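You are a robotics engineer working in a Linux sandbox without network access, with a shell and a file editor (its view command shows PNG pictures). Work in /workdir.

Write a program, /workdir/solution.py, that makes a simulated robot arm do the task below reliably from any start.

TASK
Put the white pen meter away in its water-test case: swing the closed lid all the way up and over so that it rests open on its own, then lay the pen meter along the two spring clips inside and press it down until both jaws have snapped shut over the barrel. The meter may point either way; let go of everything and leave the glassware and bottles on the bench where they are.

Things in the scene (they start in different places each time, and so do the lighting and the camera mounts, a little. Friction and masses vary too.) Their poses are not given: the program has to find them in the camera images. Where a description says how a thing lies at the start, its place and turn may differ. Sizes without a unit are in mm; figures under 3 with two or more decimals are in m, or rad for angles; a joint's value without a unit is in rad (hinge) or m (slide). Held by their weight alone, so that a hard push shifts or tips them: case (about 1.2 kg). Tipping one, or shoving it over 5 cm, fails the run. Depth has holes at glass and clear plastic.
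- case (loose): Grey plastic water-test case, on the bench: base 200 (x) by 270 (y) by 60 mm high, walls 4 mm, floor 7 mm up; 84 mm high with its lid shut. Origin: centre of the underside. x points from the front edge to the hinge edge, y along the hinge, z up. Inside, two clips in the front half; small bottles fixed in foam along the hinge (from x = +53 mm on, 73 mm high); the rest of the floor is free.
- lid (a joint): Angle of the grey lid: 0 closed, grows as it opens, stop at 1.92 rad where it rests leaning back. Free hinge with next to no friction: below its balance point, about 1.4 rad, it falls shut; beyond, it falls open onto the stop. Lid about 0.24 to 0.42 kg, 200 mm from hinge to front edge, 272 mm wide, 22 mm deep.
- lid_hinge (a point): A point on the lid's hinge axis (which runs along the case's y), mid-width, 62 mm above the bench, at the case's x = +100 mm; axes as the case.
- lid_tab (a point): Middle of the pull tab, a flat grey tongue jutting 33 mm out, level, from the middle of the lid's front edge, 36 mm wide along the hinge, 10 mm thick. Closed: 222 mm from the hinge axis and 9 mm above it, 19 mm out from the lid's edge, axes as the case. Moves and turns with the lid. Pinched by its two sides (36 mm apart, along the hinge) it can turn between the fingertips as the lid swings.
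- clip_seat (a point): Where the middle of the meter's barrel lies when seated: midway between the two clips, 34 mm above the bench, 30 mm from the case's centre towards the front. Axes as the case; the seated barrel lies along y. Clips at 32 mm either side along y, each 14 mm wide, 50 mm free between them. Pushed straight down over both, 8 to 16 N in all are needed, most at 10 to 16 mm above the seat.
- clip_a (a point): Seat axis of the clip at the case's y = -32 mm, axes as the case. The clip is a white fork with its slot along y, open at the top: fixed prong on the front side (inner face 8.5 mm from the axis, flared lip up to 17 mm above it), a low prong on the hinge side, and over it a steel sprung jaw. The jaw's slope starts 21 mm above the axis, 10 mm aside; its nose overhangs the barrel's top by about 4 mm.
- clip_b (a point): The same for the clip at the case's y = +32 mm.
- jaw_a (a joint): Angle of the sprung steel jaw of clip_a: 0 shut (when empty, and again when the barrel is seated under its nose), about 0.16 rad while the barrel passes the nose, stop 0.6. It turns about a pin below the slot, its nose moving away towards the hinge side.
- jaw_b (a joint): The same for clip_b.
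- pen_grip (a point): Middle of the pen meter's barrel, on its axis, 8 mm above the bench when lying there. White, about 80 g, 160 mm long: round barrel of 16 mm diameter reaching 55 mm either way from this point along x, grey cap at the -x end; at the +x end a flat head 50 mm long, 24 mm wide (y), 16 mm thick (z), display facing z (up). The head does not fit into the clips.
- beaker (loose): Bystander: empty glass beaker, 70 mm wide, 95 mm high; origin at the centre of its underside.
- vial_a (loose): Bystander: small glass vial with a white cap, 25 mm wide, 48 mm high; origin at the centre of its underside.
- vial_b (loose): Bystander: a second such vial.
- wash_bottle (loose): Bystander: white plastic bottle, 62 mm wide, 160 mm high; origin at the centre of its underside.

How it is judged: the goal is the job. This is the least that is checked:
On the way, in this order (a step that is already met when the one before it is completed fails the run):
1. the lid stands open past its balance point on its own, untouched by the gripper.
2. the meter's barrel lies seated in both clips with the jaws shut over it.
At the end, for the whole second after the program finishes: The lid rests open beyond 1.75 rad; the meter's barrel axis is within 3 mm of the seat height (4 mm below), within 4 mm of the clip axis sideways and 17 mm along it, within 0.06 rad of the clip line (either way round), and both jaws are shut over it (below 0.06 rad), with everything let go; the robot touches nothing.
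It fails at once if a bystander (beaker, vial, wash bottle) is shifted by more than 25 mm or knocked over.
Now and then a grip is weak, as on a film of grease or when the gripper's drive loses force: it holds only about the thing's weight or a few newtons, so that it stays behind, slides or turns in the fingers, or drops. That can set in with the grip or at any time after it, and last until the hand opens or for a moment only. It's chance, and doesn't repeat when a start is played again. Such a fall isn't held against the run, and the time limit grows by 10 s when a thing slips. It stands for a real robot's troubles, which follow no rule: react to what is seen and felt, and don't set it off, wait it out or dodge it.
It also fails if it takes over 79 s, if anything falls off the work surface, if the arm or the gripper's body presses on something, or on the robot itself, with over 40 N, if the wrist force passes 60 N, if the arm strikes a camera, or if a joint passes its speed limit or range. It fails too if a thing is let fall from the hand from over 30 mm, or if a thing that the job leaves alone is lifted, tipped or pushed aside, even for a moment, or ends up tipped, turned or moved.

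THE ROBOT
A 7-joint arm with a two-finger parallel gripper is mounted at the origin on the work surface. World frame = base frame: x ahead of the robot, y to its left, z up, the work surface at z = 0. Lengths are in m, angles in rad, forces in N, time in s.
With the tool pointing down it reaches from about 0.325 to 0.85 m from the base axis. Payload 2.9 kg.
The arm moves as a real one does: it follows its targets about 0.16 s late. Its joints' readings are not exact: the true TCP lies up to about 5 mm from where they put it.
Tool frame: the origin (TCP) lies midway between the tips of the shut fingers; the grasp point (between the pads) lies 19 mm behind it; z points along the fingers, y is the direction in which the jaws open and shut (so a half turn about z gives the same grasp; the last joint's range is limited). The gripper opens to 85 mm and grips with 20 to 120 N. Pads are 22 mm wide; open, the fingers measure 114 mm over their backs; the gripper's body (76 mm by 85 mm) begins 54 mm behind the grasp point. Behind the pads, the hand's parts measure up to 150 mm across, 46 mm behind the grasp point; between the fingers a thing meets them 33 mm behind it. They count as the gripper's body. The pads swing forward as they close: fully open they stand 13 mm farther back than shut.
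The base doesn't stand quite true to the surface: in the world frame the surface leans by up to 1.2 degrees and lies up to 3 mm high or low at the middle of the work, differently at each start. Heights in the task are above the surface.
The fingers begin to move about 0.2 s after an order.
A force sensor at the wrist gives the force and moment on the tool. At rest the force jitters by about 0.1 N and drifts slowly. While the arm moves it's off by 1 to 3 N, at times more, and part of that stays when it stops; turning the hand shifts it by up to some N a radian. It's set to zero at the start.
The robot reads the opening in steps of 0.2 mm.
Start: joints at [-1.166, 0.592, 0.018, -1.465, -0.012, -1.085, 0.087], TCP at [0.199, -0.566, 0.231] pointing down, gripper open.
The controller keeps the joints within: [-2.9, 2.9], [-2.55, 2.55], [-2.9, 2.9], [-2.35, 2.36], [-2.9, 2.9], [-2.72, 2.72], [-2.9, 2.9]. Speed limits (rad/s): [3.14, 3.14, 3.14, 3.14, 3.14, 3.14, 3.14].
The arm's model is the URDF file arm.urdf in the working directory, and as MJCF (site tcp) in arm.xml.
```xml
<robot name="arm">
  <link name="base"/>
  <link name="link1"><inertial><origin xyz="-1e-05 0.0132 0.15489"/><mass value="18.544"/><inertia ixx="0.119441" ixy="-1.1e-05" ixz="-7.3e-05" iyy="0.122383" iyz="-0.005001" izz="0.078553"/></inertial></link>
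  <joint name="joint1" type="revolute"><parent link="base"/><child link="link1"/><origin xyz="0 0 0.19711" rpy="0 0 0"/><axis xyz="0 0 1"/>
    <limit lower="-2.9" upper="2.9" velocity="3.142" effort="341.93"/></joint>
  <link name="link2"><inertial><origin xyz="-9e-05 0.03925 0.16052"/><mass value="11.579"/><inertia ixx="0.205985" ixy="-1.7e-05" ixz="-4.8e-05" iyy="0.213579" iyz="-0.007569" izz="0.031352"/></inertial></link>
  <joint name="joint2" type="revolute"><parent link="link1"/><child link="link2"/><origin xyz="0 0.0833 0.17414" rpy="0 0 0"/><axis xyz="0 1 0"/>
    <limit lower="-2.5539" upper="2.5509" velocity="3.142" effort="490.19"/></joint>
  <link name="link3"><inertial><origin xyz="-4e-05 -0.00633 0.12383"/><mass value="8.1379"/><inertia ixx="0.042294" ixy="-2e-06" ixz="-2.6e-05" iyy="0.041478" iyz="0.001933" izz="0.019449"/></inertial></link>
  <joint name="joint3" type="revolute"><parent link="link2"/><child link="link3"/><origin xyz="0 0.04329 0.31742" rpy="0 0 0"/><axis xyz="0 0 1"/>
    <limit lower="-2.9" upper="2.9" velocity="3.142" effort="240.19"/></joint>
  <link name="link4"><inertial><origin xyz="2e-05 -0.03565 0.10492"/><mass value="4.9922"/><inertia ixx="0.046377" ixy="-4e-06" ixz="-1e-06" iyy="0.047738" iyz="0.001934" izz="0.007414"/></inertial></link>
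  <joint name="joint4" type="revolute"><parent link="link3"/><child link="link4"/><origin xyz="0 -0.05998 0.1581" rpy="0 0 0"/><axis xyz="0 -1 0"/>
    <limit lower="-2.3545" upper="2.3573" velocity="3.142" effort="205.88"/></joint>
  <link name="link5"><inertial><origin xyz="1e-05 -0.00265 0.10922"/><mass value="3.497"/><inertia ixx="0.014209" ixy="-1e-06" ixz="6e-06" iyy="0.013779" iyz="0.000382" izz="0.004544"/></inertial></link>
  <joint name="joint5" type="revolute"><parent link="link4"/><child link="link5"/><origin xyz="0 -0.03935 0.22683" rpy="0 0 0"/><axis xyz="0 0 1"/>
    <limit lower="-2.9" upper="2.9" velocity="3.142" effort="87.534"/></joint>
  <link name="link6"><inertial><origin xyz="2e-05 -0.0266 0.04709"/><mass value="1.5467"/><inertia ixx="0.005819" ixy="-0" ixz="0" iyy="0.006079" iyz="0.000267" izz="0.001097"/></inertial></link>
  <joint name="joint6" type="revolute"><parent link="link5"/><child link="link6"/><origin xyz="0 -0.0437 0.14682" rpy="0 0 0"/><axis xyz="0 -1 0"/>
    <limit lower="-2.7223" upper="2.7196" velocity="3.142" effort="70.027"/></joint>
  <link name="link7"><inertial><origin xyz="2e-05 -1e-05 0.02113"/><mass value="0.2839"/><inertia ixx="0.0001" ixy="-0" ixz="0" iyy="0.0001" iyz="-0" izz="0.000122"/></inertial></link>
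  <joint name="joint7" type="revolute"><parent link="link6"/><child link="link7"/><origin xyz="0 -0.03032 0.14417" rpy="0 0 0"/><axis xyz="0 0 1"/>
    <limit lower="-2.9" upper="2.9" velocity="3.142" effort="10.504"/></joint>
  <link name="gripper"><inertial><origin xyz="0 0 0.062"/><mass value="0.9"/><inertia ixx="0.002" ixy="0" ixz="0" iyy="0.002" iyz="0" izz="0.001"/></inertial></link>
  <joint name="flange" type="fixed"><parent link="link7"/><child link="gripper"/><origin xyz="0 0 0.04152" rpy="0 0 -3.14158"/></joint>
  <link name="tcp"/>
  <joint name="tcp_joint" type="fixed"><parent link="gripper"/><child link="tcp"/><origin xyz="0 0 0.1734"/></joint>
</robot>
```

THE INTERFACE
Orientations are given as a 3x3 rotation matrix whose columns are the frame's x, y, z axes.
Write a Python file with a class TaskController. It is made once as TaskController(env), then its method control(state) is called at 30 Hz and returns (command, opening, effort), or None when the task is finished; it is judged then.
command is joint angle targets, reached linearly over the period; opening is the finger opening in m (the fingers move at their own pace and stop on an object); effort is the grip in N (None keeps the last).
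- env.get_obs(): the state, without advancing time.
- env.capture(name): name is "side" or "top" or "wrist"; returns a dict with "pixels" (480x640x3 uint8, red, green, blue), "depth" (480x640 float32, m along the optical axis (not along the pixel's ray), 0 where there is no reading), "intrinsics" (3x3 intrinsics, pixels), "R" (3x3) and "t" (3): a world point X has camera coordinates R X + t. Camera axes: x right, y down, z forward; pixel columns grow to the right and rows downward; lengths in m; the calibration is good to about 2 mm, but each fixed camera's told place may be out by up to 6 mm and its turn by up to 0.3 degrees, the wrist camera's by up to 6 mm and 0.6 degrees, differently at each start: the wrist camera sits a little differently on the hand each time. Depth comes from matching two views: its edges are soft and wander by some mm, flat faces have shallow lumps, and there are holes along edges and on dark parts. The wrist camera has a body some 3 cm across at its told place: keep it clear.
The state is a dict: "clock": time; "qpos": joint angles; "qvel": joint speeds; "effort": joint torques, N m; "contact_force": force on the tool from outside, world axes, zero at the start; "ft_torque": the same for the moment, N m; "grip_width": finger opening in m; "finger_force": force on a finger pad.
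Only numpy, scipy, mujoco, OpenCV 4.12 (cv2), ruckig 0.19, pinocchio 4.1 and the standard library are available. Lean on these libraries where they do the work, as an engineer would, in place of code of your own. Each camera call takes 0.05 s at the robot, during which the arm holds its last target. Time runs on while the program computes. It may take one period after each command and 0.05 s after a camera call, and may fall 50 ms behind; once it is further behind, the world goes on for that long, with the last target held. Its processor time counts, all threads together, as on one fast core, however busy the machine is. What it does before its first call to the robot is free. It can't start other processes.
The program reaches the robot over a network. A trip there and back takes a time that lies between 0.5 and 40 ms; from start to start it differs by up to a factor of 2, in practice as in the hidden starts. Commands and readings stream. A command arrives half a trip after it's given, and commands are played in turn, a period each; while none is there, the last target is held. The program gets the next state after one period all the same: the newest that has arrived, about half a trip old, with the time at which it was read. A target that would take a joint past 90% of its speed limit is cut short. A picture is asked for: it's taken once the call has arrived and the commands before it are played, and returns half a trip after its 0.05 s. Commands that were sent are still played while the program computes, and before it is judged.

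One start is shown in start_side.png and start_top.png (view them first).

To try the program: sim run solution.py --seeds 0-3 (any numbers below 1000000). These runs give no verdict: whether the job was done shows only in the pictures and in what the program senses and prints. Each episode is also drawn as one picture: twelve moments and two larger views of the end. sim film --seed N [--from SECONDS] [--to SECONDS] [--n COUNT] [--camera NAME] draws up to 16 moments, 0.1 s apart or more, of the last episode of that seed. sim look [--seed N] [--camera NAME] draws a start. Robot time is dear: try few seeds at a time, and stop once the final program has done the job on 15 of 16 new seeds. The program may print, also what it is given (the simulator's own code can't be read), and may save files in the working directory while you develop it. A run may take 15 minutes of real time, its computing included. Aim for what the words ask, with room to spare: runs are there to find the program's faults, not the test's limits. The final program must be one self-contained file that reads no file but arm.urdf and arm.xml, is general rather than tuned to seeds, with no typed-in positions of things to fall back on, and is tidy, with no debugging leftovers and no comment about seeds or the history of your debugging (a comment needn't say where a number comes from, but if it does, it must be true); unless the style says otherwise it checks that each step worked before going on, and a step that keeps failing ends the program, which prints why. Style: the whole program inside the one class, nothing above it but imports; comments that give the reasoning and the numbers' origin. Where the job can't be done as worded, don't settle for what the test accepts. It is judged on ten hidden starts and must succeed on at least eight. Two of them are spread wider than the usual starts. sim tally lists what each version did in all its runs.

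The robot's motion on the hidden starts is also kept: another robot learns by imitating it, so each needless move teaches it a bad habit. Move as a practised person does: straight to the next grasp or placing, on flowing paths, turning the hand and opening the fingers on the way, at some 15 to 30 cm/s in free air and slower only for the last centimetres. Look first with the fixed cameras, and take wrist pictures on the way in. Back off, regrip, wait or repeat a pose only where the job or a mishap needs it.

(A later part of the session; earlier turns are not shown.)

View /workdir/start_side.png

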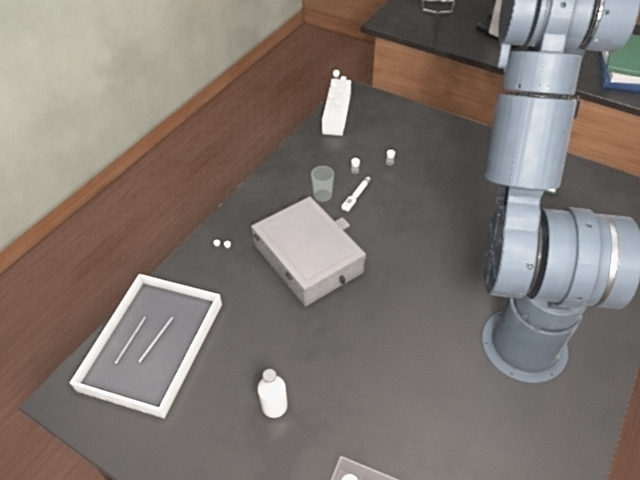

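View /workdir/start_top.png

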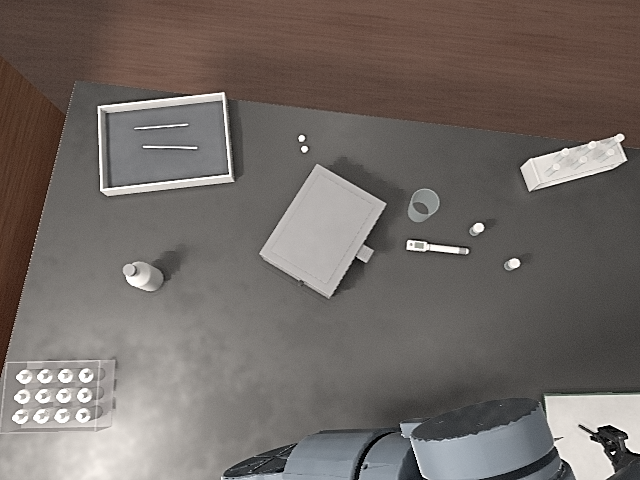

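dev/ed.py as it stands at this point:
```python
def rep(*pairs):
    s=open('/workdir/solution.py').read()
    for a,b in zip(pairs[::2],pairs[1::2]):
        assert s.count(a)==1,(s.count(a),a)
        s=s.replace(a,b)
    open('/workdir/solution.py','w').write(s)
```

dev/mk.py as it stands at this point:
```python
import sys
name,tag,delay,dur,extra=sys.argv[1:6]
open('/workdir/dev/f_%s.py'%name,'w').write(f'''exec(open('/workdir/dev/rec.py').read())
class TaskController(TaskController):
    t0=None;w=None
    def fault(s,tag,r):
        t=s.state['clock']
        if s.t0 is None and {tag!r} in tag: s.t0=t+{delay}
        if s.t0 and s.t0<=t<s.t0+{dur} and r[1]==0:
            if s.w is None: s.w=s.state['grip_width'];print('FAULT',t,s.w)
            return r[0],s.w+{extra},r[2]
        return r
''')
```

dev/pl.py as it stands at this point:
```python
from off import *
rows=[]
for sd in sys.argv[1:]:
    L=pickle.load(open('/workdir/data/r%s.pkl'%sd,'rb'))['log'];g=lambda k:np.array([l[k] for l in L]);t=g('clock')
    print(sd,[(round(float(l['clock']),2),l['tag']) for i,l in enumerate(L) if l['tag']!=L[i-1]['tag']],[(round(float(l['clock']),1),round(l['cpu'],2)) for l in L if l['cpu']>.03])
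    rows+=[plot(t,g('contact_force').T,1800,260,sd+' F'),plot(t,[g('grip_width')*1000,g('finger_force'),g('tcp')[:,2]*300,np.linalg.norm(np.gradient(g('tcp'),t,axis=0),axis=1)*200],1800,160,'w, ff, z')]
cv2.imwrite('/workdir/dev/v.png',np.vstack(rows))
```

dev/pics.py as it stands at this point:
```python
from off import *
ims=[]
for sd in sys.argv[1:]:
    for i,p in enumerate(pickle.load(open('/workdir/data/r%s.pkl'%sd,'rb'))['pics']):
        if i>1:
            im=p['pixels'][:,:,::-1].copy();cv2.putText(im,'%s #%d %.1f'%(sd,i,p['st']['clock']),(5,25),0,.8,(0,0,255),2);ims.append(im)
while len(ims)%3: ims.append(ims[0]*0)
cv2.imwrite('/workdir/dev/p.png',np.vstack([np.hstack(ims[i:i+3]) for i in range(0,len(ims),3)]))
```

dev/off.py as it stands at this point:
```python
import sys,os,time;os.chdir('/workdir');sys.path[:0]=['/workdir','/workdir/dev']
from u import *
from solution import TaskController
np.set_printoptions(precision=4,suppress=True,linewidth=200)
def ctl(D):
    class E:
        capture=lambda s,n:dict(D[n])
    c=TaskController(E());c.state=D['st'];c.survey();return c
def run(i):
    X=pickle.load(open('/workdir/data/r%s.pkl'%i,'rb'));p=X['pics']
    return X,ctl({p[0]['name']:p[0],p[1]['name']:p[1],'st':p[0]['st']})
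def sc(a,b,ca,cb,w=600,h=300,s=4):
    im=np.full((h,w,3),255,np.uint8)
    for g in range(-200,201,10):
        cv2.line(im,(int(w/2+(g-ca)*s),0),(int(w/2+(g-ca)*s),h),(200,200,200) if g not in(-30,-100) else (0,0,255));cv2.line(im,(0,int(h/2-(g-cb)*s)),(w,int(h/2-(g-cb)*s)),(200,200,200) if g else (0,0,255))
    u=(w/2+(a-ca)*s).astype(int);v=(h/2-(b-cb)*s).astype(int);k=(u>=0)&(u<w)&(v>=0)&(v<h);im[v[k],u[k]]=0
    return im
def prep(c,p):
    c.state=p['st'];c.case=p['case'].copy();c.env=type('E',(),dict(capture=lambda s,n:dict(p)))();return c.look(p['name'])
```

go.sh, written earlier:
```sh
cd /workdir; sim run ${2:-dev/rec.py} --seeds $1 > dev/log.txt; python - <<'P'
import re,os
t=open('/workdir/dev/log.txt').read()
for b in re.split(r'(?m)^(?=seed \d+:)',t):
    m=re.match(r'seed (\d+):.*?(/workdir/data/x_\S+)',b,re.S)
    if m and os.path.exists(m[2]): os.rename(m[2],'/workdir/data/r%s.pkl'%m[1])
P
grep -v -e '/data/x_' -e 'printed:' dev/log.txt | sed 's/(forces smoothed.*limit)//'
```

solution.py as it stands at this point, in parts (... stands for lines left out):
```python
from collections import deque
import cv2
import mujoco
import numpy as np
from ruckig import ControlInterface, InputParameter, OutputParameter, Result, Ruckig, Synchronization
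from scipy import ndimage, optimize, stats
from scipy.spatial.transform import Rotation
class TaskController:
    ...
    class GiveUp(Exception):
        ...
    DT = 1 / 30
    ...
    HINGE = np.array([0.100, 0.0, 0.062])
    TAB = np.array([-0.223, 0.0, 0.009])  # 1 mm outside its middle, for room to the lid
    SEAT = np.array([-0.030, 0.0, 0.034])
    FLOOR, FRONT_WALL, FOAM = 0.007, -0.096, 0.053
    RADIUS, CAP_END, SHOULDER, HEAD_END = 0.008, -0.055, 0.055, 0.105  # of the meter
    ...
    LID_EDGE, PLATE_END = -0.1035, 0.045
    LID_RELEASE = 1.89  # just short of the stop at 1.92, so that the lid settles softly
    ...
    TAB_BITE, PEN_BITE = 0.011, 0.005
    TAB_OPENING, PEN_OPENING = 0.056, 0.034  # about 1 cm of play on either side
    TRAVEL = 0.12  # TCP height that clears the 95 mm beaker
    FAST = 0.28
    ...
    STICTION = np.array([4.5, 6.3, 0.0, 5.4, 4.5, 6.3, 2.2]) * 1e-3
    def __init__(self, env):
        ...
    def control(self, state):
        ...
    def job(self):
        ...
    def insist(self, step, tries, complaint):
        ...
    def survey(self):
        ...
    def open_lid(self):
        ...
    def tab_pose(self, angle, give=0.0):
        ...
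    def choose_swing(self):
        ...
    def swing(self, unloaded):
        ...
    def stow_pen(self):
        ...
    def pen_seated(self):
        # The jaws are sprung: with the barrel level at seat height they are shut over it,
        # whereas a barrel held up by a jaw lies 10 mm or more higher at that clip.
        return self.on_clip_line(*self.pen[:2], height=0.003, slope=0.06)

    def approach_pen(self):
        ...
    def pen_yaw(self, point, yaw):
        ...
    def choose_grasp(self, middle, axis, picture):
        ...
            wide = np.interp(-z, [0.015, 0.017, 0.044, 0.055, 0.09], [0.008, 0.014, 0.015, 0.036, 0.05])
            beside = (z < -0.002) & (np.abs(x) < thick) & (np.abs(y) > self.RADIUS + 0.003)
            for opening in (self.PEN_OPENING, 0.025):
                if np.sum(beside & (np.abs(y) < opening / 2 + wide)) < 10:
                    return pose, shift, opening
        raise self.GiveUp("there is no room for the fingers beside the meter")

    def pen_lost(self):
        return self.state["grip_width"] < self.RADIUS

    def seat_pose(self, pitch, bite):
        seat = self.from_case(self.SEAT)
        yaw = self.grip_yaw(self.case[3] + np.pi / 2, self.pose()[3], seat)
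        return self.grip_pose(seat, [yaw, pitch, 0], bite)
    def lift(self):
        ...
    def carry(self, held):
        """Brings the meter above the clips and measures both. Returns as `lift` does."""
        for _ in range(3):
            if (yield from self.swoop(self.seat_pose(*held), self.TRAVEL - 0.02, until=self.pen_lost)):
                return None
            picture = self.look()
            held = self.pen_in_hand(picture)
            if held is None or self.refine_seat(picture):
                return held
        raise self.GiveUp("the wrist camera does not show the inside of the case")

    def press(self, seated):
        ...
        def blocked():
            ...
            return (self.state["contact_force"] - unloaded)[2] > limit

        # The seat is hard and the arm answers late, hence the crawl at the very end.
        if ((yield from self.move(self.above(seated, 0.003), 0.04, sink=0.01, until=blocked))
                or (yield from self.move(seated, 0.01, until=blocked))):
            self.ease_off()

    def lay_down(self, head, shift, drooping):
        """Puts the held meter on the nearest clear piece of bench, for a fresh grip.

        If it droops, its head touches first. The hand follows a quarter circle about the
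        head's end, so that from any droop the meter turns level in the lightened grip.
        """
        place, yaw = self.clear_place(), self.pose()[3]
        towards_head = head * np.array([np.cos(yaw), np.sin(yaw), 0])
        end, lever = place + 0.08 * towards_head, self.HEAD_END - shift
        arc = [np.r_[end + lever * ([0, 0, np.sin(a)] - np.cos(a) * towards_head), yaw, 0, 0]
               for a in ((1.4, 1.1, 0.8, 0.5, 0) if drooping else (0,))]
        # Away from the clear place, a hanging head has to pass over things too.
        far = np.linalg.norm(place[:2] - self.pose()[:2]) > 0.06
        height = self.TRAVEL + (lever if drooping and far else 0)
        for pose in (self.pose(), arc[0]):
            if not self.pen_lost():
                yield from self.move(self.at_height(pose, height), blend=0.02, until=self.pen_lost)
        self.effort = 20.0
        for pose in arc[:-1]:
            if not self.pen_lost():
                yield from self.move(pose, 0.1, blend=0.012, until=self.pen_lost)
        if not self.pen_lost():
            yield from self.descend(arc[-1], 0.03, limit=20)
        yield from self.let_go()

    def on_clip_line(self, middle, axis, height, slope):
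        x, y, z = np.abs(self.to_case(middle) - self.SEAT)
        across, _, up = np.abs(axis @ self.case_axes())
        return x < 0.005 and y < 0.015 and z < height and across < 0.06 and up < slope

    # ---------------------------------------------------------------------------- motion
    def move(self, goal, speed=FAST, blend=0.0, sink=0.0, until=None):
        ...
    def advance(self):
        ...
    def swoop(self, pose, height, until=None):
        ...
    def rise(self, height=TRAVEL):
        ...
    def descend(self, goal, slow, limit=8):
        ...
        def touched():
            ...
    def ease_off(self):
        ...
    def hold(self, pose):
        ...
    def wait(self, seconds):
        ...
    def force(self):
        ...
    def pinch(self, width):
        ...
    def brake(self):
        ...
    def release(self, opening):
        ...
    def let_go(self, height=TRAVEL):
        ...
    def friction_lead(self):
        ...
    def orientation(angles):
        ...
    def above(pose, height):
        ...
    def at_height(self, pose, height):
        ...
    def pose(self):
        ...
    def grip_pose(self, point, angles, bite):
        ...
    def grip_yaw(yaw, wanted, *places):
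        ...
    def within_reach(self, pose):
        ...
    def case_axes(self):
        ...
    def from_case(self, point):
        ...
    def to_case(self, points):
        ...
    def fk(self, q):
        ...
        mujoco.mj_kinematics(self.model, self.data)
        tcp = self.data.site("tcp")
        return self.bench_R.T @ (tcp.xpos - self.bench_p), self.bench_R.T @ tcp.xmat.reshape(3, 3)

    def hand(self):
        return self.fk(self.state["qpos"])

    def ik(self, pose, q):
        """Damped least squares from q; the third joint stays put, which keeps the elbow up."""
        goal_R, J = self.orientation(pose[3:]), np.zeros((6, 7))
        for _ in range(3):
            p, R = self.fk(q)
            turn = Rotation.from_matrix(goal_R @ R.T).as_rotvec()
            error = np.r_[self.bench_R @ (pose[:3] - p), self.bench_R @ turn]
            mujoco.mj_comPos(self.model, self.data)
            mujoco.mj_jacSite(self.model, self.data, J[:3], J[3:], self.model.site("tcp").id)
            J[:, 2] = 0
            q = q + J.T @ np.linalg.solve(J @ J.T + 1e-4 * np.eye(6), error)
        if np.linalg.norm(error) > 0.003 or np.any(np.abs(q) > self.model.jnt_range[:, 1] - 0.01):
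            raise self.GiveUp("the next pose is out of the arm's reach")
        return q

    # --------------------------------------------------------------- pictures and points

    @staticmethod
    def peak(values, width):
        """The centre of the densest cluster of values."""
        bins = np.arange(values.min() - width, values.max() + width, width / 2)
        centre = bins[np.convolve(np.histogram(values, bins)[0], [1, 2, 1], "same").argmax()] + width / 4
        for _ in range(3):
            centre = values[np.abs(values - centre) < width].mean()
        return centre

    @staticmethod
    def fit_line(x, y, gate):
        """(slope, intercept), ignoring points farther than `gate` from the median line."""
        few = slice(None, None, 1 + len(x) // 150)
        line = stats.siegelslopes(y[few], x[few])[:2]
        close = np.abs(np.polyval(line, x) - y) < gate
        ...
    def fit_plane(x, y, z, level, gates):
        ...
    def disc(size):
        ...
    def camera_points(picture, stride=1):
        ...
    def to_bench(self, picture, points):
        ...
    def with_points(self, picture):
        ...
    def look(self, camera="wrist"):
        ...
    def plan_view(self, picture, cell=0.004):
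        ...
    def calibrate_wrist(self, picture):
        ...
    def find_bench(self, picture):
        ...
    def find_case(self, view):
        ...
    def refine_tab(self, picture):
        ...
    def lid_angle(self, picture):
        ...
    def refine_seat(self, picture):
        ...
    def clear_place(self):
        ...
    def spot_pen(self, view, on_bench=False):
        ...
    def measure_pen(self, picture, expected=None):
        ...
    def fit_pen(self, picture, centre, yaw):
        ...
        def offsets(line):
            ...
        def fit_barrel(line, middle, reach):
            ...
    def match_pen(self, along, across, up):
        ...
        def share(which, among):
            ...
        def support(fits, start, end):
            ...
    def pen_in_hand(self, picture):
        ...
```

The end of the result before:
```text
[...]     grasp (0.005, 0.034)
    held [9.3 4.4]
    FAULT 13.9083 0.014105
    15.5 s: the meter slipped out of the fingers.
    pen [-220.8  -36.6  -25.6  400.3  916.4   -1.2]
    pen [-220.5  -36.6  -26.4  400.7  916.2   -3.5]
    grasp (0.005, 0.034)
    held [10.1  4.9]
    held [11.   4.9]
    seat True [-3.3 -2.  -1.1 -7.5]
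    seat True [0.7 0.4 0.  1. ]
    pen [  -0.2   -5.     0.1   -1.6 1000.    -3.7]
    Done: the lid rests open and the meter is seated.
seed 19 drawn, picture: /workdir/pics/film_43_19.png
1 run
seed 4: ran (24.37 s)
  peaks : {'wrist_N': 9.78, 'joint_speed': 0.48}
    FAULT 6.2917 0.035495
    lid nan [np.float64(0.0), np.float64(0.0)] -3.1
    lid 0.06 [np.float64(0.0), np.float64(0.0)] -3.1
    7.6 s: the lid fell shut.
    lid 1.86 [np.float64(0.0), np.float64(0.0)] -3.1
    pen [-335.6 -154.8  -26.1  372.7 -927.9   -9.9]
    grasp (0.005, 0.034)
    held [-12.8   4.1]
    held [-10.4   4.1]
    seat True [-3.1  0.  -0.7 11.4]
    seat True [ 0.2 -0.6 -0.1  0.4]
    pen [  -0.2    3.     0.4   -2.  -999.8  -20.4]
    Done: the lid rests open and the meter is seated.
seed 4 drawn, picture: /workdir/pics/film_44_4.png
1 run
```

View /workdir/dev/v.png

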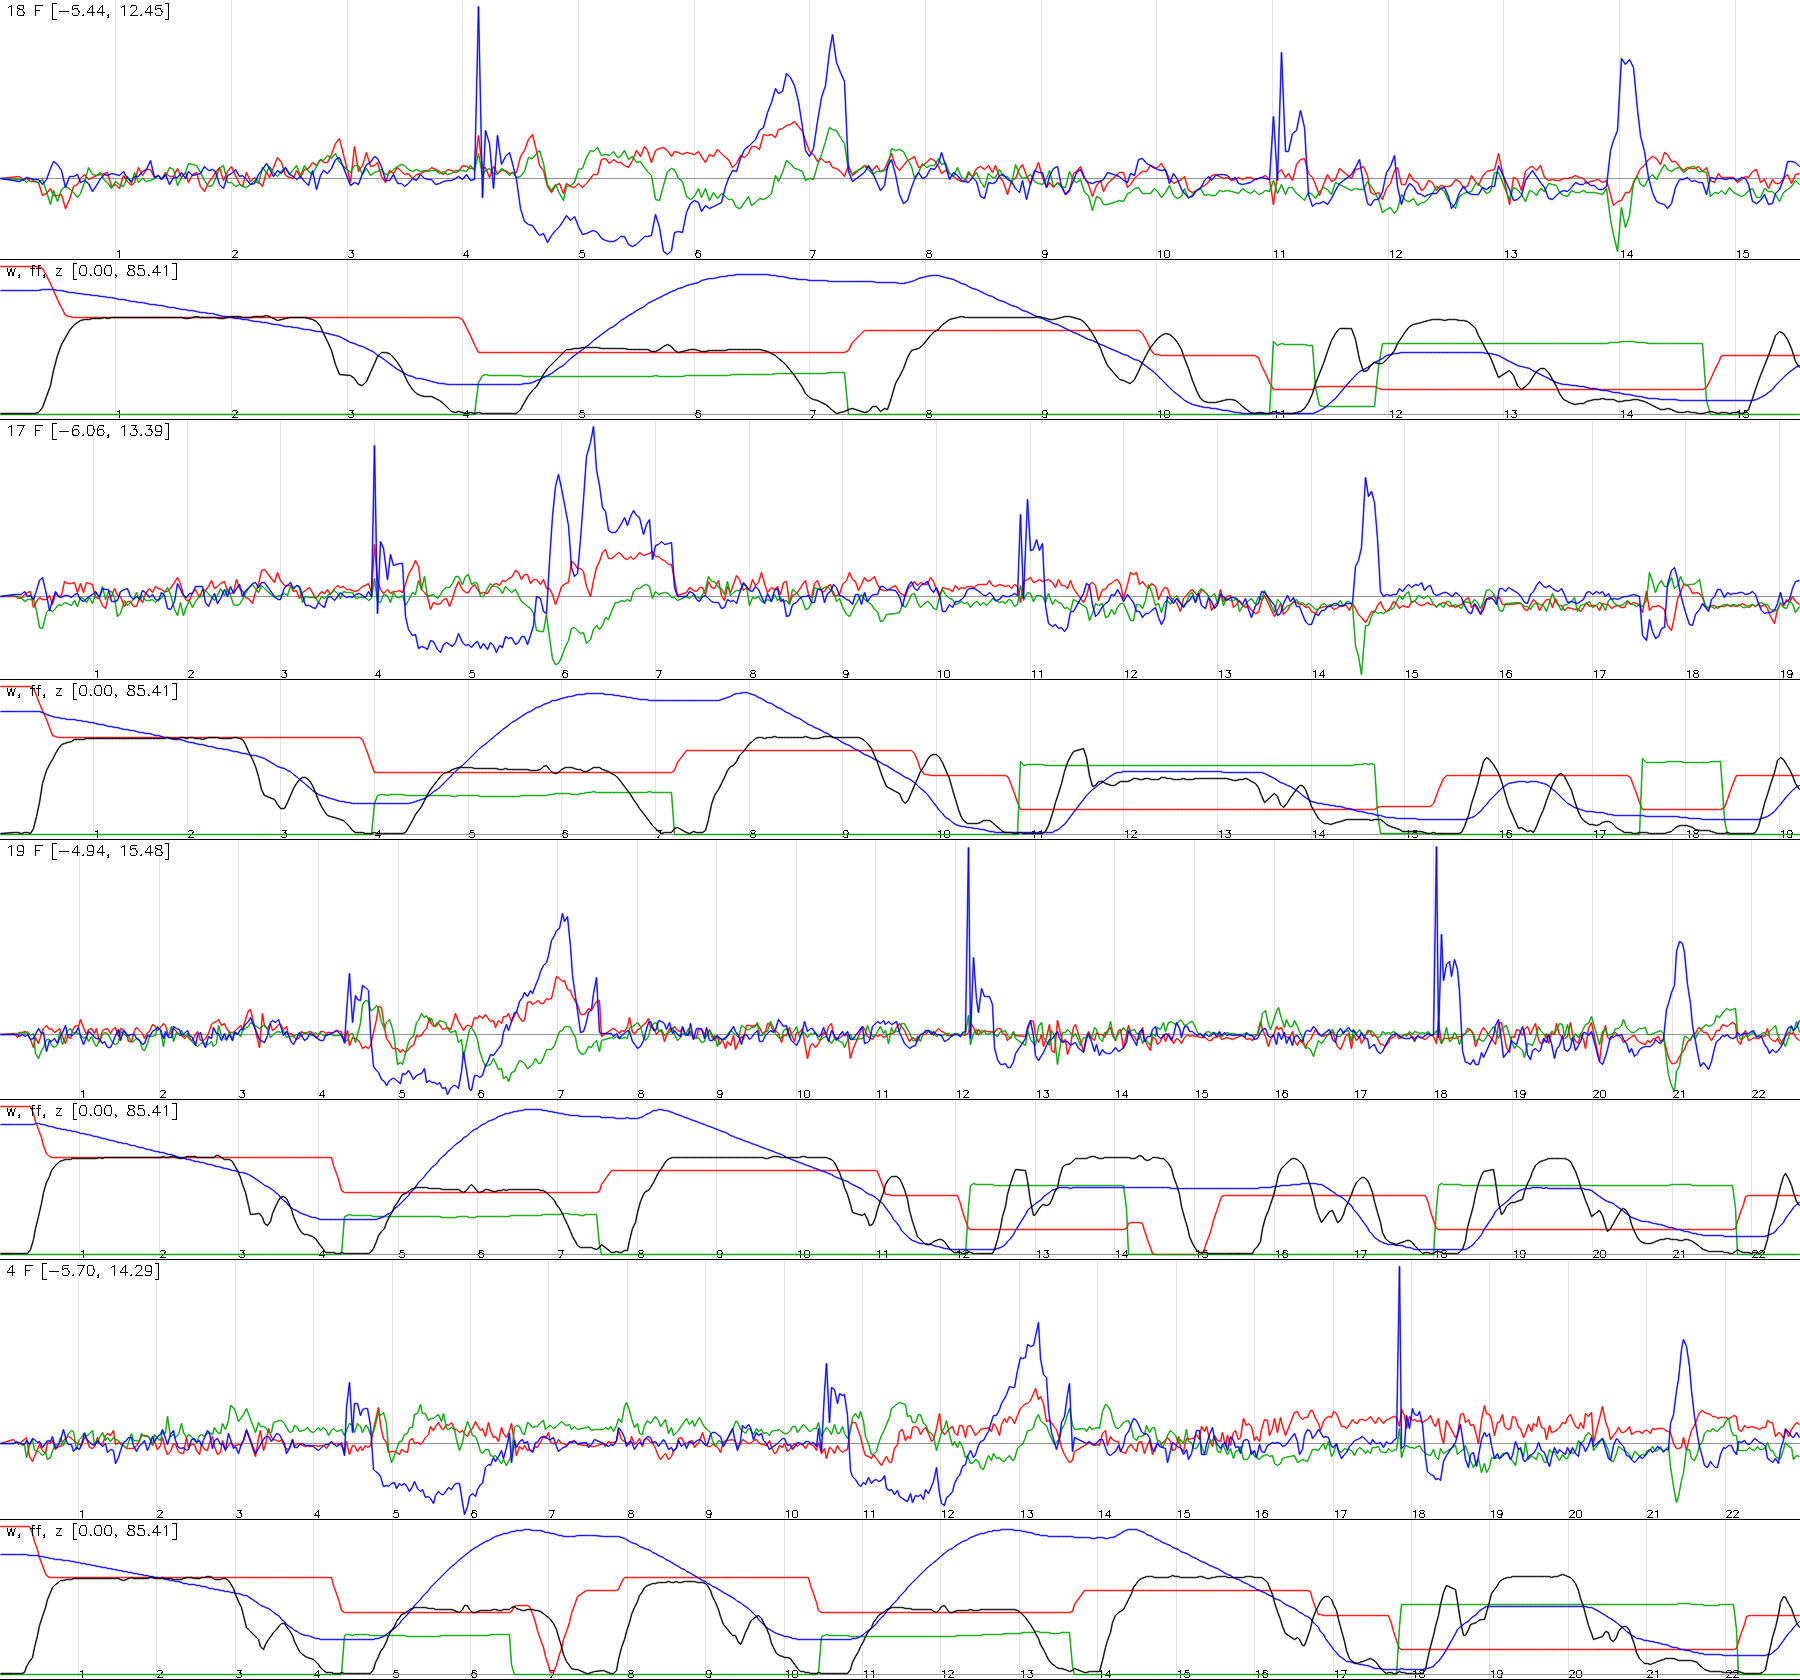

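```bash
cd /workdir; python - <<'E'
import sys;sys.path.insert(0,'dev')
from ed import rep
rep('''        for _ in range(3):
            if (yield from self.swoop(self.seat_pose(*held), self.TRAVEL - 0.02, until=self.pen_lost)):
                return None
            picture = self.look()
            held = self.pen_in_hand(picture)
            if held is None or self.refine_seat(picture):
                return held
''','''        alarm = self.grip_falters
        for _ in range(4):
            alarmed = yield from self.swoop(self.seat_pose(*held), self.TRAVEL - 0.02, until=alarm)
            if alarmed:  # see what became of the meter; if it still lies well, go on
                alarm = self.pen_lost
                yield from self.brake()
            if self.pen_lost():
                return None
            picture = self.look()
            held = self.pen_in_hand(picture)
            if held is None or (not alarmed and self.refine_seat(picture)):
                return held
''','''    def pen_lost(self):
''','''    def grip_falters(self):
        return self.state["finger_force"] < self.effort / 2

    def pen_lost(self):
''','''        # The jaws are sprung: with the barrel level at seat height they are shut over it,
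        # whereas a barrel held up by a jaw lies 10 mm or more higher at that clip.
''','''        # The jaws are sprung: once the barrel lies level at seat height, under both noses,
        # they are shut over it.
''')
E
python dev/mk.py turn lift 0.1 0.5 0.00176; sh dev/go.sh 18 dev/f_turn.py
python dev/mk.py turn2 carry/swoop 0.4 0.3 0.00176; sh dev/go.sh 5 dev/f_turn2.py
python dev/mk.py drop2 carry/swoop 1.75 0.2 0.004; sh dev/go.sh 19 dev/f_drop2.py
python dev/pl.py 18 5 19 > /dev/null; python dev/pics.py 19
```

View /workdir/dev/v.png

```text
seed 18: ran (23.34 s)
  peaks : {'wrist_N': 30.69, 'joint_speed': 0.5}
    lid 1.86 [np.float64(0.0), np.float64(0.0)] -3.1
    pen [-235.4   14.9  -25.6   51.4 -998.6   -8.5]
    grasp (0.005, 0.034)
    FAULT 11.1417 0.014105
    held None
    15.8 s: the meter turned in the fingers.
    pen [-239.6   33.   -25.5   52.6 -998.6   -4.9]
    grasp (0.005, 0.034)
    held [-6.   4.8]
    held [-5.9  4.7]
    seat True [-3.  -0.  -0.8 -1.9]
    seat True [ 0.7 -0.6 -0.  -3. ]
    pen [  -0.1    5.     0.3    2.5 -999.9  -11.6]
    Done: the lid rests open and the meter is seated.
seed 18 drawn, picture: /workdir/pics/film_45_18.png
1 run
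seed 5: ran (24.91 s)
  peaks : {'wrist_N': 39.42, 'joint_speed': 0.25}
    lid 1.86 [np.float64(0.0), np.float64(0.0)] -3.1
    pen [-426.   -36.6  -26.2 -753.1 -657.9   -4.4]
    grasp (0.005, 0.034)
    held [-7.2  5.4]
    FAULT 12.7083 0.014105
    held None
    17.2 s: the meter turned in the fingers.
    pen [-249.5    0.3  -25.8 -490.3 -871.5   -4.1]
    grasp (0.005, 0.034)
    held [-5.1  5.6]
    held [-4.9  5.6]
    seat True [ 2.  -0.5 -0.   4.3]
    seat True [ 0.6 -1.8  0.1 -6.4]
    pen [  -0.4    7.     0.5   -3.9 -999.9  -11.9]
    Done: the lid rests open and the meter is seated.
seed 5 drawn, picture: /workdir/pics/film_46_5.png
1 run
seed 19: ran (19.53 s)
  peaks : {'wrist_N': 10.1, 'joint_speed': 0.29}
    lid 1.86 [np.float64(0.0), np.float64(0.0)] -3.1
    pen [-511.5  -82.1  -26.   755.7  654.9   -3.2]
    grasp (0.005, 0.034)
    held [9.3 4.4]
    FAULT 14.5083 0.014105
    15.7 s: the meter slipped out of the fingers.
    pen None
    pen [-53.9 -11.5 -22.6  22.7 999.7  -7.1]
    pen [-53.4  -9.8 -22.8  42.5 999.1  -3.2]
    Giving up: there is no room for the fingers beside the meter.
seed 19 drawn, picture: /workdir/pics/film_47_19.png
1 run
```

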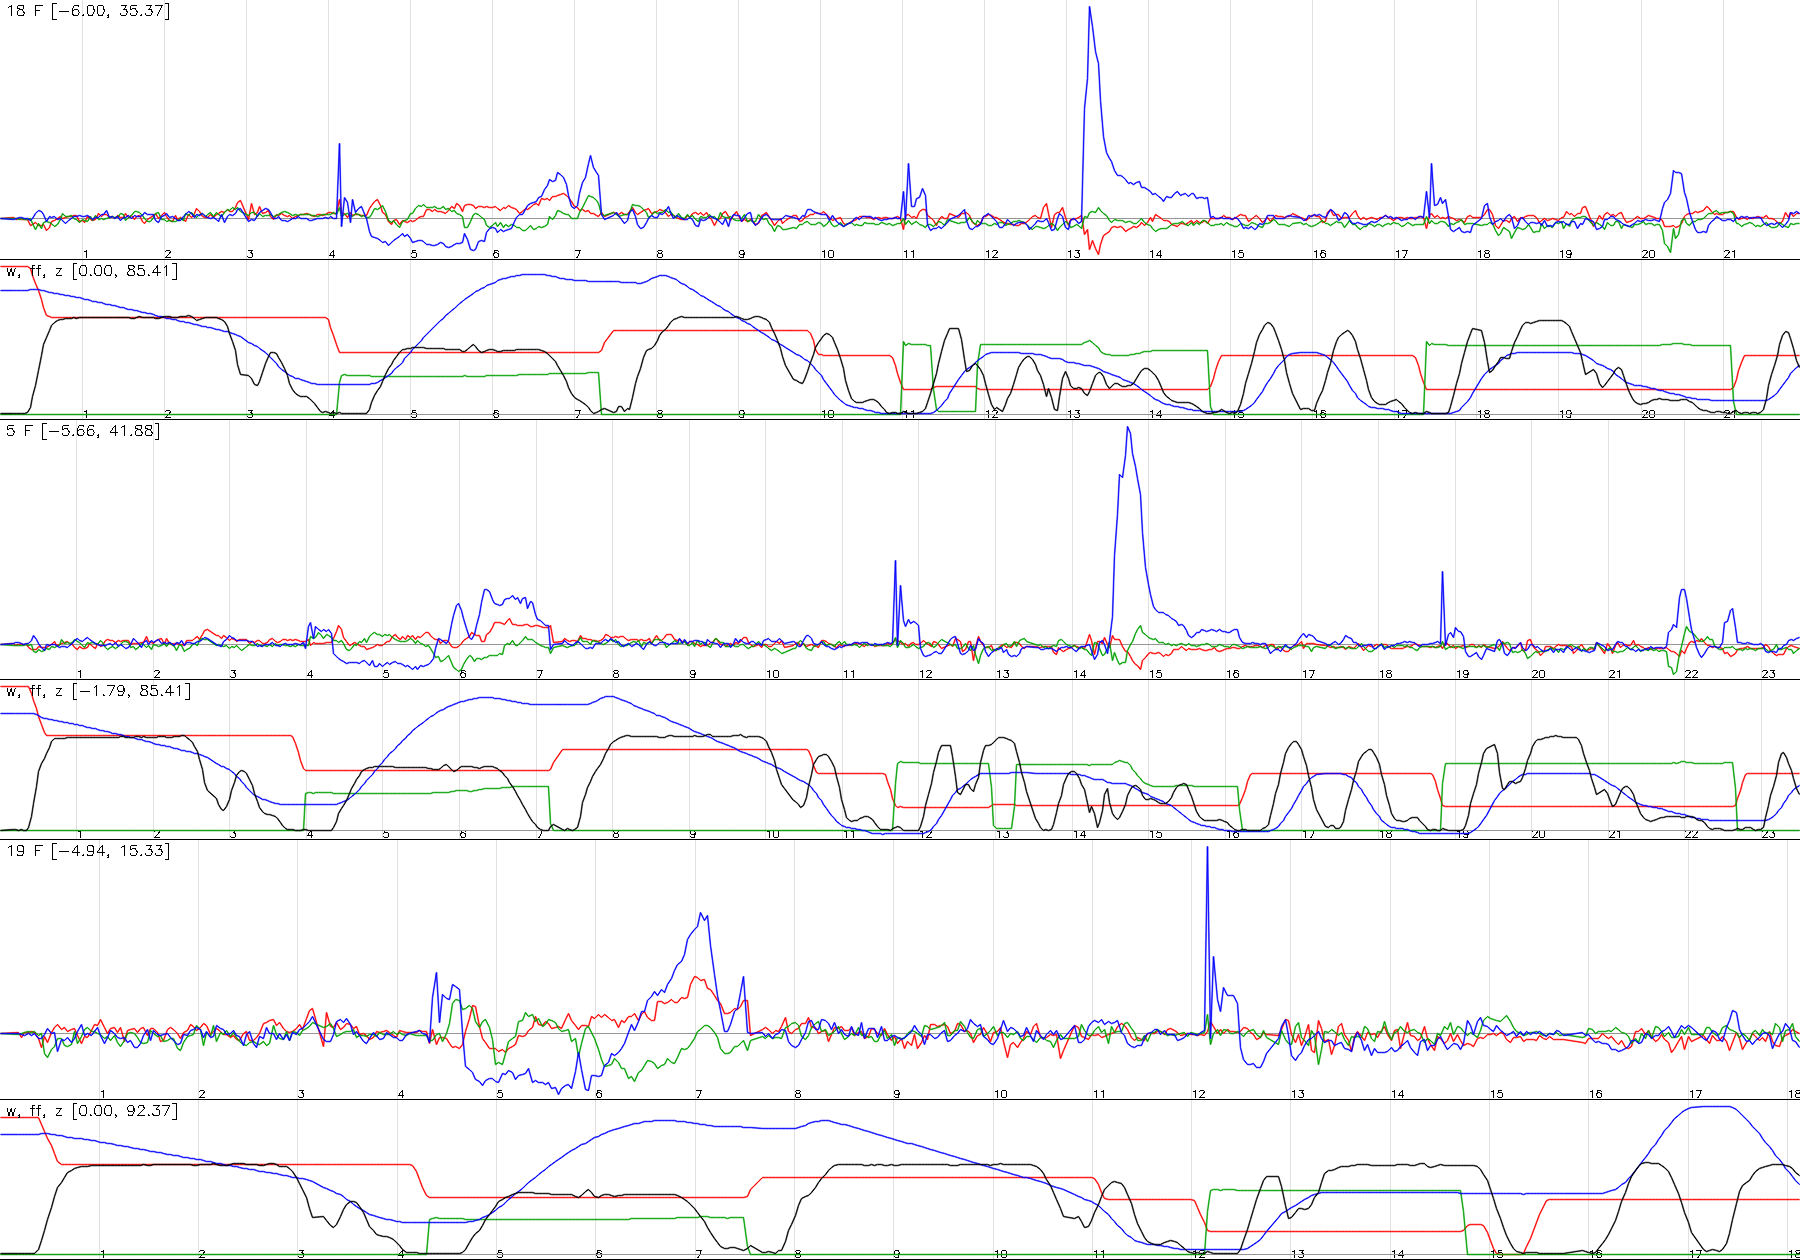

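```bash
cd /workdir; python - <<'E'
s=open('solution.py').read()
def cut(a,b,new):
    global s
    i=s.index(a);j=s.index(b,i);s=s[:i]+new+s[j:]
cut("    def lay_down","    def on_clip_line",'''    def lay_down(self, head, shift, drooping):
        """Puts the held meter on the nearest clear piece of bench, for a fresh grip.

        If it droops, its head touches first, and the hand follows an arc about the head's end
        so that the meter turns level in the grip. The hand starts out tilted, as a meter that
        hangs straight down would jam; it tilts across the arm's plane, which costs least reach.
        """
        place = self.clear_place()
        yaw = self.grip_yaw(np.arctan2(place[1], place[0]) + np.pi / 2, self.pose()[3], place)
        towards_head = head * np.array([np.cos(yaw), np.sin(yaw), 0])
        end, lever = place + 0.08 * towards_head, self.HEAD_END - shift
        arc = [np.r_[end + lever * ([0, 0, np.sin(a)] - np.cos(a) * towards_head), yaw, -head * a / 2, 0]
               for a in ((1.2, 0.8, 0.4, 0) if drooping else (0,))]
        # Away from the clear place, a hanging head has to pass over things too.
        far = np.linalg.norm(place[:2] - self.pose()[:2]) > 0.06
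        height = self.TRAVEL + (lever if drooping and far else 0)
        route = [(self.at_height(pose, height), self.FAST) for pose in (self.pose(), arc[0])]
        for pose, speed in route + [(pose, 0.08) for pose in arc[:-1]]:
            if (yield from self.move(pose, speed, blend=0.015, until=self.pen_lost)):
                break
        else:
            yield from self.descend(arc[-1], 0.03, limit=20)
        yield from self.let_go()

''')
open('solution.py','w').write(s)
E
cat > dev/dry.py <<'E'
from off import *
import collections
rng=np.random.default_rng(0);res=collections.Counter();vm=0
class T(TaskController):
    def survey(s):
        s.q=s.q_before=s.state['qpos'].copy();s.case=np.array(C);s.pen_spot=(np.array([*P[:2],.008]),P[2]%np.pi)
        from scipy.spatial.transform import Rotation
        p,R=s.hand();s.hold(np.r_[p,Rotation.from_matrix(R*[1,-1,-1]).as_euler('ZYX')])
    look=lambda s,c=0:None;refine_tab=refine_seat=lambda s,p:True;lid_angle=lambda s,p:1.9;pen_in_hand=lambda s,p:(0.,.005)
    def measure_pen(s,*a):
        ax=np.array([np.cos(P[2]),np.sin(P[2]),0]);s.w=.0141;return np.array([*P[:2],.008])-.025*ax,ax,dict(points=np.zeros((1,3)),solid=np.ones(1,bool))
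    def fit_pen(s,*a): s.ok=1;return s.from_case(s.SEAT),s.case_axes()[:,1],None
import io,contextlib
for i in range(400):
    C=[rng.uniform(.38,.73),rng.uniform(-.08,.28),0,rng.uniform(.7,2.25)];P=[rng.uniform(.36,.7),rng.uniform(-.5,-.15),rng.uniform(-np.pi,np.pi)]
    c=T(None);c.w=.0355;st=dict(qpos=np.array([-1.166,.592,.018,-1.465,-.012,-1.085,.087]),contact_force=np.zeros(3),grip_width=.085,finger_force=40,clock=0);Q=[];Z=[]
    with contextlib.redirect_stdout(io.StringIO()) as o:
        while (r:=c.control(st)): st=dict(st,qpos=c.q,grip_width=max(r[1],c.w) if r[1]==0 else r[1]);Q.append(r[0]);Z.append(c.pose())
    v=abs(np.diff(Q,axis=0)).max()*30 if len(Q)>1 else 0;vm=max(v,vm);res[o.getvalue()[:50],abs(c.tab_turn)>1,any(np.abs(c.leans)>.01)]+=1
    if 'Done' not in o.getvalue() or v>2.5: print(np.array(C),np.array(P),len(Q),c.pose(),v,o.getvalue().strip())
print(res,vm)
E
python dev/dry.py
```

```text
[0.3835 0.0514 0.     0.8219] [ 0.5819 -0.4042  1.2733] 42 [ 0.2587 -0.2394  0.1786 -1.8987 -0.1816 -0.0002] 1.764587344778985 Giving up: the next pose is out of the arm's reach.
[0.3842 0.0939 0.     0.9832] [ 0.6904 -0.1858  2.8944] 47 [ 0.274  -0.195   0.1751 -1.8374 -0.1288 -0.0002] 1.5327961974822224 Giving up: the next pose is out of the arm's reach.
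[0.3973 0.0159 0.     0.8026] [ 0.3741 -0.3065 -1.9865] 52 [ 0.2878 -0.153   0.1621 -2.1335 -0.1577 -0.0001] 1.6132860336075217 Giving up: the next pose is out of the arm's reach.
[0.406  0.25   0.     0.9305] [ 0.3922 -0.1603  1.0491] 56 [ 0.2821 -0.1097  0.1777  0.133   0.0001 -0.0002] 0.9101257525644879 Giving up: the next pose is out of the arm's reach.
[0.3813 0.1061 0.     1.2781] [ 0.6603 -0.383   1.0221] 50 [ 0.2999 -0.1724  0.1717 -1.6684 -0.1366 -0.0002] 1.4228227343442024 Giving up: the next pose is out of the arm's reach.
[0.3982 0.0002 0.     0.8291] [ 0.4112 -0.4563 -0.7961] 74 [ 0.3137 -0.0921  0.0876 -2.3124 -0.2    -0.    ] 1.6171809572523643 Giving up: the next pose is out of the arm's reach.
[0.3924 0.1875 0.     1.9247] [ 0.6881 -0.4875  1.9655] 325 [ 0.6929 -0.4993  0.0384 -1.1761  0.      0.    ] 2.0942033489868517 Giving up: the next pose is out of the arm's reach.
[0.6971 0.0696 0.     1.8956] [ 0.6993 -0.4724  1.3022] 346 [ 0.694  -0.4917  0.0845 -1.8394  0.      0.    ] 1.515770636512212 Giving up: the next pose is out of the arm's reach.
[0.3876 0.2768 0.     1.1591] [ 0.5167 -0.3091 -1.3223] 57 [ 0.2859 -0.1009  0.1776  0.2823  0.0001 -0.0002] 0.9129601954789368 Giving up: the next pose is out of the arm's reach.
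[ 0.4572 -0.0618  0.      1.9763] [ 0.6906 -0.4561  2.2609] 441 [ 0.469  -0.0894  0.1     0.4055  0.      0.    ] 2.766744383435192 Done: the lid rests open and the meter is seated.
[0.4157 0.0144 0.     0.8528] [ 0.6707 -0.4971 -0.9361] 85 [ 0.3341 -0.079   0.0642 -2.2888 -0.1     0.    ] 1.4259143503959404 Giving up: the next pose is out of the arm's reach.
[0.4093 0.2742 0.     0.8499] [ 0.6134 -0.25    1.6158] 54 [ 0.2737 -0.1267  0.1815 -0.0162  0.0001 -0.0003] 0.9023554104306764 Giving up: the next pose is out of the arm's reach.
[0.3857 0.2678 0.     0.7209] [ 0.5393 -0.3489 -1.4961] 53 [ 0.252  -0.1331  0.1824 -0.1143  0.0568 -0.0003] 0.9310912154733836 Giving up: the next pose is out of the arm's reach.
[0.384  0.0678 0.     1.0488] [ 0.5625 -0.2062  1.5291] 48 [ 0.2839 -0.1883  0.1712 -1.834  -0.1374 -0.0002] 1.5251123972494796 Giving up: the next pose is out of the arm's reach.
Counter({('Done: the lid rests open and the meter is seated.\n', np.True_, False): 306, ('Done: the lid rests open and the meter is seated.\n', np.True_, True): 46, ('Done: the lid rests open and the meter is seated.\n', np.False_, False): 19, ('Done: the lid rests open and the meter is seated.\n', np.False_, True): 16, ("Giving up: the next pose is out of the arm's reach", np.True_, True): 7, ("Giving up: the next pose is out of the arm's reach", np.False_, False): 3, ("Giving up: the next pose is out of the arm's reach", np.True_, False): 2, ("Giving up: the next pose is out of the arm's reach", np.False_, True): 1}) 2.766744383435192
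```

```bash
cd /workdir; python - <<'E'
s=open('solution.py').read()
def cut(a,b,new):
    global s
    i=s.index(a);j=s.index(b,i);s=s[:i]+new+s[j:]
cut("    def ik(","    # ------",'''    def ik(self, pose, q):
        """Damped least squares from q; the third joint stays put, which keeps the elbow up.

        The elbow stops short of folded and of straight. The place counts for much more than
        the turn, so at the edges of the reach the hand keeps to its path and tilts a little.
        """
        goal_R, J = self.orientation(pose[3:]), np.zeros((6, 7))
        weights = np.repeat([1.0, 0.03], 3)
        for _ in range(3):
            p, R = self.fk(q)
            turn = Rotation.from_matrix(goal_R @ R.T).as_rotvec()
            error = weights * np.r_[self.bench_R @ (pose[:3] - p), self.bench_R @ turn]
            mujoco.mj_comPos(self.model, self.data)
            mujoco.mj_jacSite(self.model, self.data, J[:3], J[3:], self.model.site("tcp").id)
            J *= np.outer(weights, np.arange(7) != 2)
            step = J.T @ np.linalg.solve(J @ J.T + 1e-6 * np.eye(6), error)
            elbow = np.clip(step[3], -2.32 - q[3], -0.35 - q[3])
            if elbow != step[3]:
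                rest, J[:, 3] = error - J[:, 3] * elbow, 0
                step = J.T @ np.linalg.solve(J @ J.T + 1e-6 * np.eye(6), rest)
                step[3] = elbow
            q = q + step
        if np.linalg.norm(error) > 0.008 or np.any(np.abs(q) > self.model.jnt_range[:, 1] - 0.02):
            raise self.GiveUp("the next pose is out of the arm's reach")
        return q

''')
open('solution.py','w').write(s)
E
python dev/dry.py
cat > dev/f_flip.py <<'E'
exec(open('/workdir/dev/f_turn2.py').read())
class TaskController(TaskController):
    def choose_swing(s):
        Base.choose_swing(s);s.tab_turn+=np.pi;s.leans=[0.1,-0.3]
E
sh dev/go.sh 5 dev/f_flip.py; python dev/mk.py drop3 press 0.0 0.2 0.004; sh dev/go.sh 6 dev/f_drop3.py;  python dev/pl.py 5 6 > /dev/null; python dev/pics.py 6
```

View /workdir/dev/v.png

```text
[0.3924 0.1875 0.     1.9247] [ 0.6881 -0.4875  1.9655] 522 [0.4028 0.1593 0.1    0.3539 0.     0.    ] 2.650806293717292 Done: the lid rests open and the meter is seated.
Counter({('Done: the lid rests open and the meter is seated.\n', np.True_, False): 308, ('Done: the lid rests open and the meter is seated.\n', np.True_, True): 53, ('Done: the lid rests open and the meter is seated.\n', np.False_, False): 22, ('Done: the lid rests open and the meter is seated.\n', np.False_, True): 17}) 2.650806293717292
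seed 5: ran (25.41 s)
  peaks : {'wrist_N': 12.4, 'joint_speed': 0.61}
    lid 1.86 [0.1, -0.3] 0.0
    pen [-426.   -35.3  -26.4 -751.7 -659.5   -5.5]
    grasp (0.005, 0.034)
    held [16.6  5.5]
    FAULT 12.675 0.014105
    held None
    17.6 s: the meter turned in the fingers.
    pen [-249.3  -24.1  -26.2 -979.3  202.2   -0.7]
    grasp (0.005, 0.034)
    held [6.  5.5]
    held [6.7 5.4]
    seat True [ 6.5 -0.9 -0.4  7.3]
    seat True [ 0.7 -0.2  0.1 -3.3]
    pen [   0.3   -7.     0.3    3.7 1000.     1. ]
    Done: the lid rests open and the meter is seated.
seed 5 drawn, picture: /workdir/pics/film_48_5.png
1 run
seed 6: stopped at 15.22 s: the force at the wrist passed 60 N (15.22 s)
  peaks : {'wrist_N': 62.37, 'joint_speed': 0.26}
    lid 1.92 [np.float64(0.0), np.float64(0.0)] -3.1
    pen [-375.8  -58.1  -27.1  822.7  568.5    5.4]
    grasp (0.005, 0.034)
    held [-3.6  4.7]
    held [-2.1  4.8]
    seat True [3.7 0.2 0.  2.3]
    FAULT 13.975 0.014105
seed 6 drawn, picture: /workdir/pics/film_49_6.png
1 run
Traceback (most recent call last):
  File "/workdir/dev/pl.py", line 4, in <module>
    L=pickle.load(open('/workdir/data/r%s.pkl'%sd,'rb'))['log'];g=lambda k:np.array([l[k] for l in L]);t=g('clock')
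                  ~~~~^^^^^^^^^^^^^^^^^^^^^^^^^^^^^^^^^
FileNotFoundError: [Errno 2] No such file or directory: '/workdir/data/r6.pkl'
Traceback (most recent call last):
  File "/workdir/dev/pics.py", line 4, in <module>
    for i,p in enumerate(pickle.load(open('/workdir/data/r%s.pkl'%sd,'rb'))['pics']):
                                     ~~~~^^^^^^^^^^^^^^^^^^^^^^^^^^^^^^^^^
FileNotFoundError: [Errno 2] No such file or directory: '/workdir/data/r6.pkl'
```

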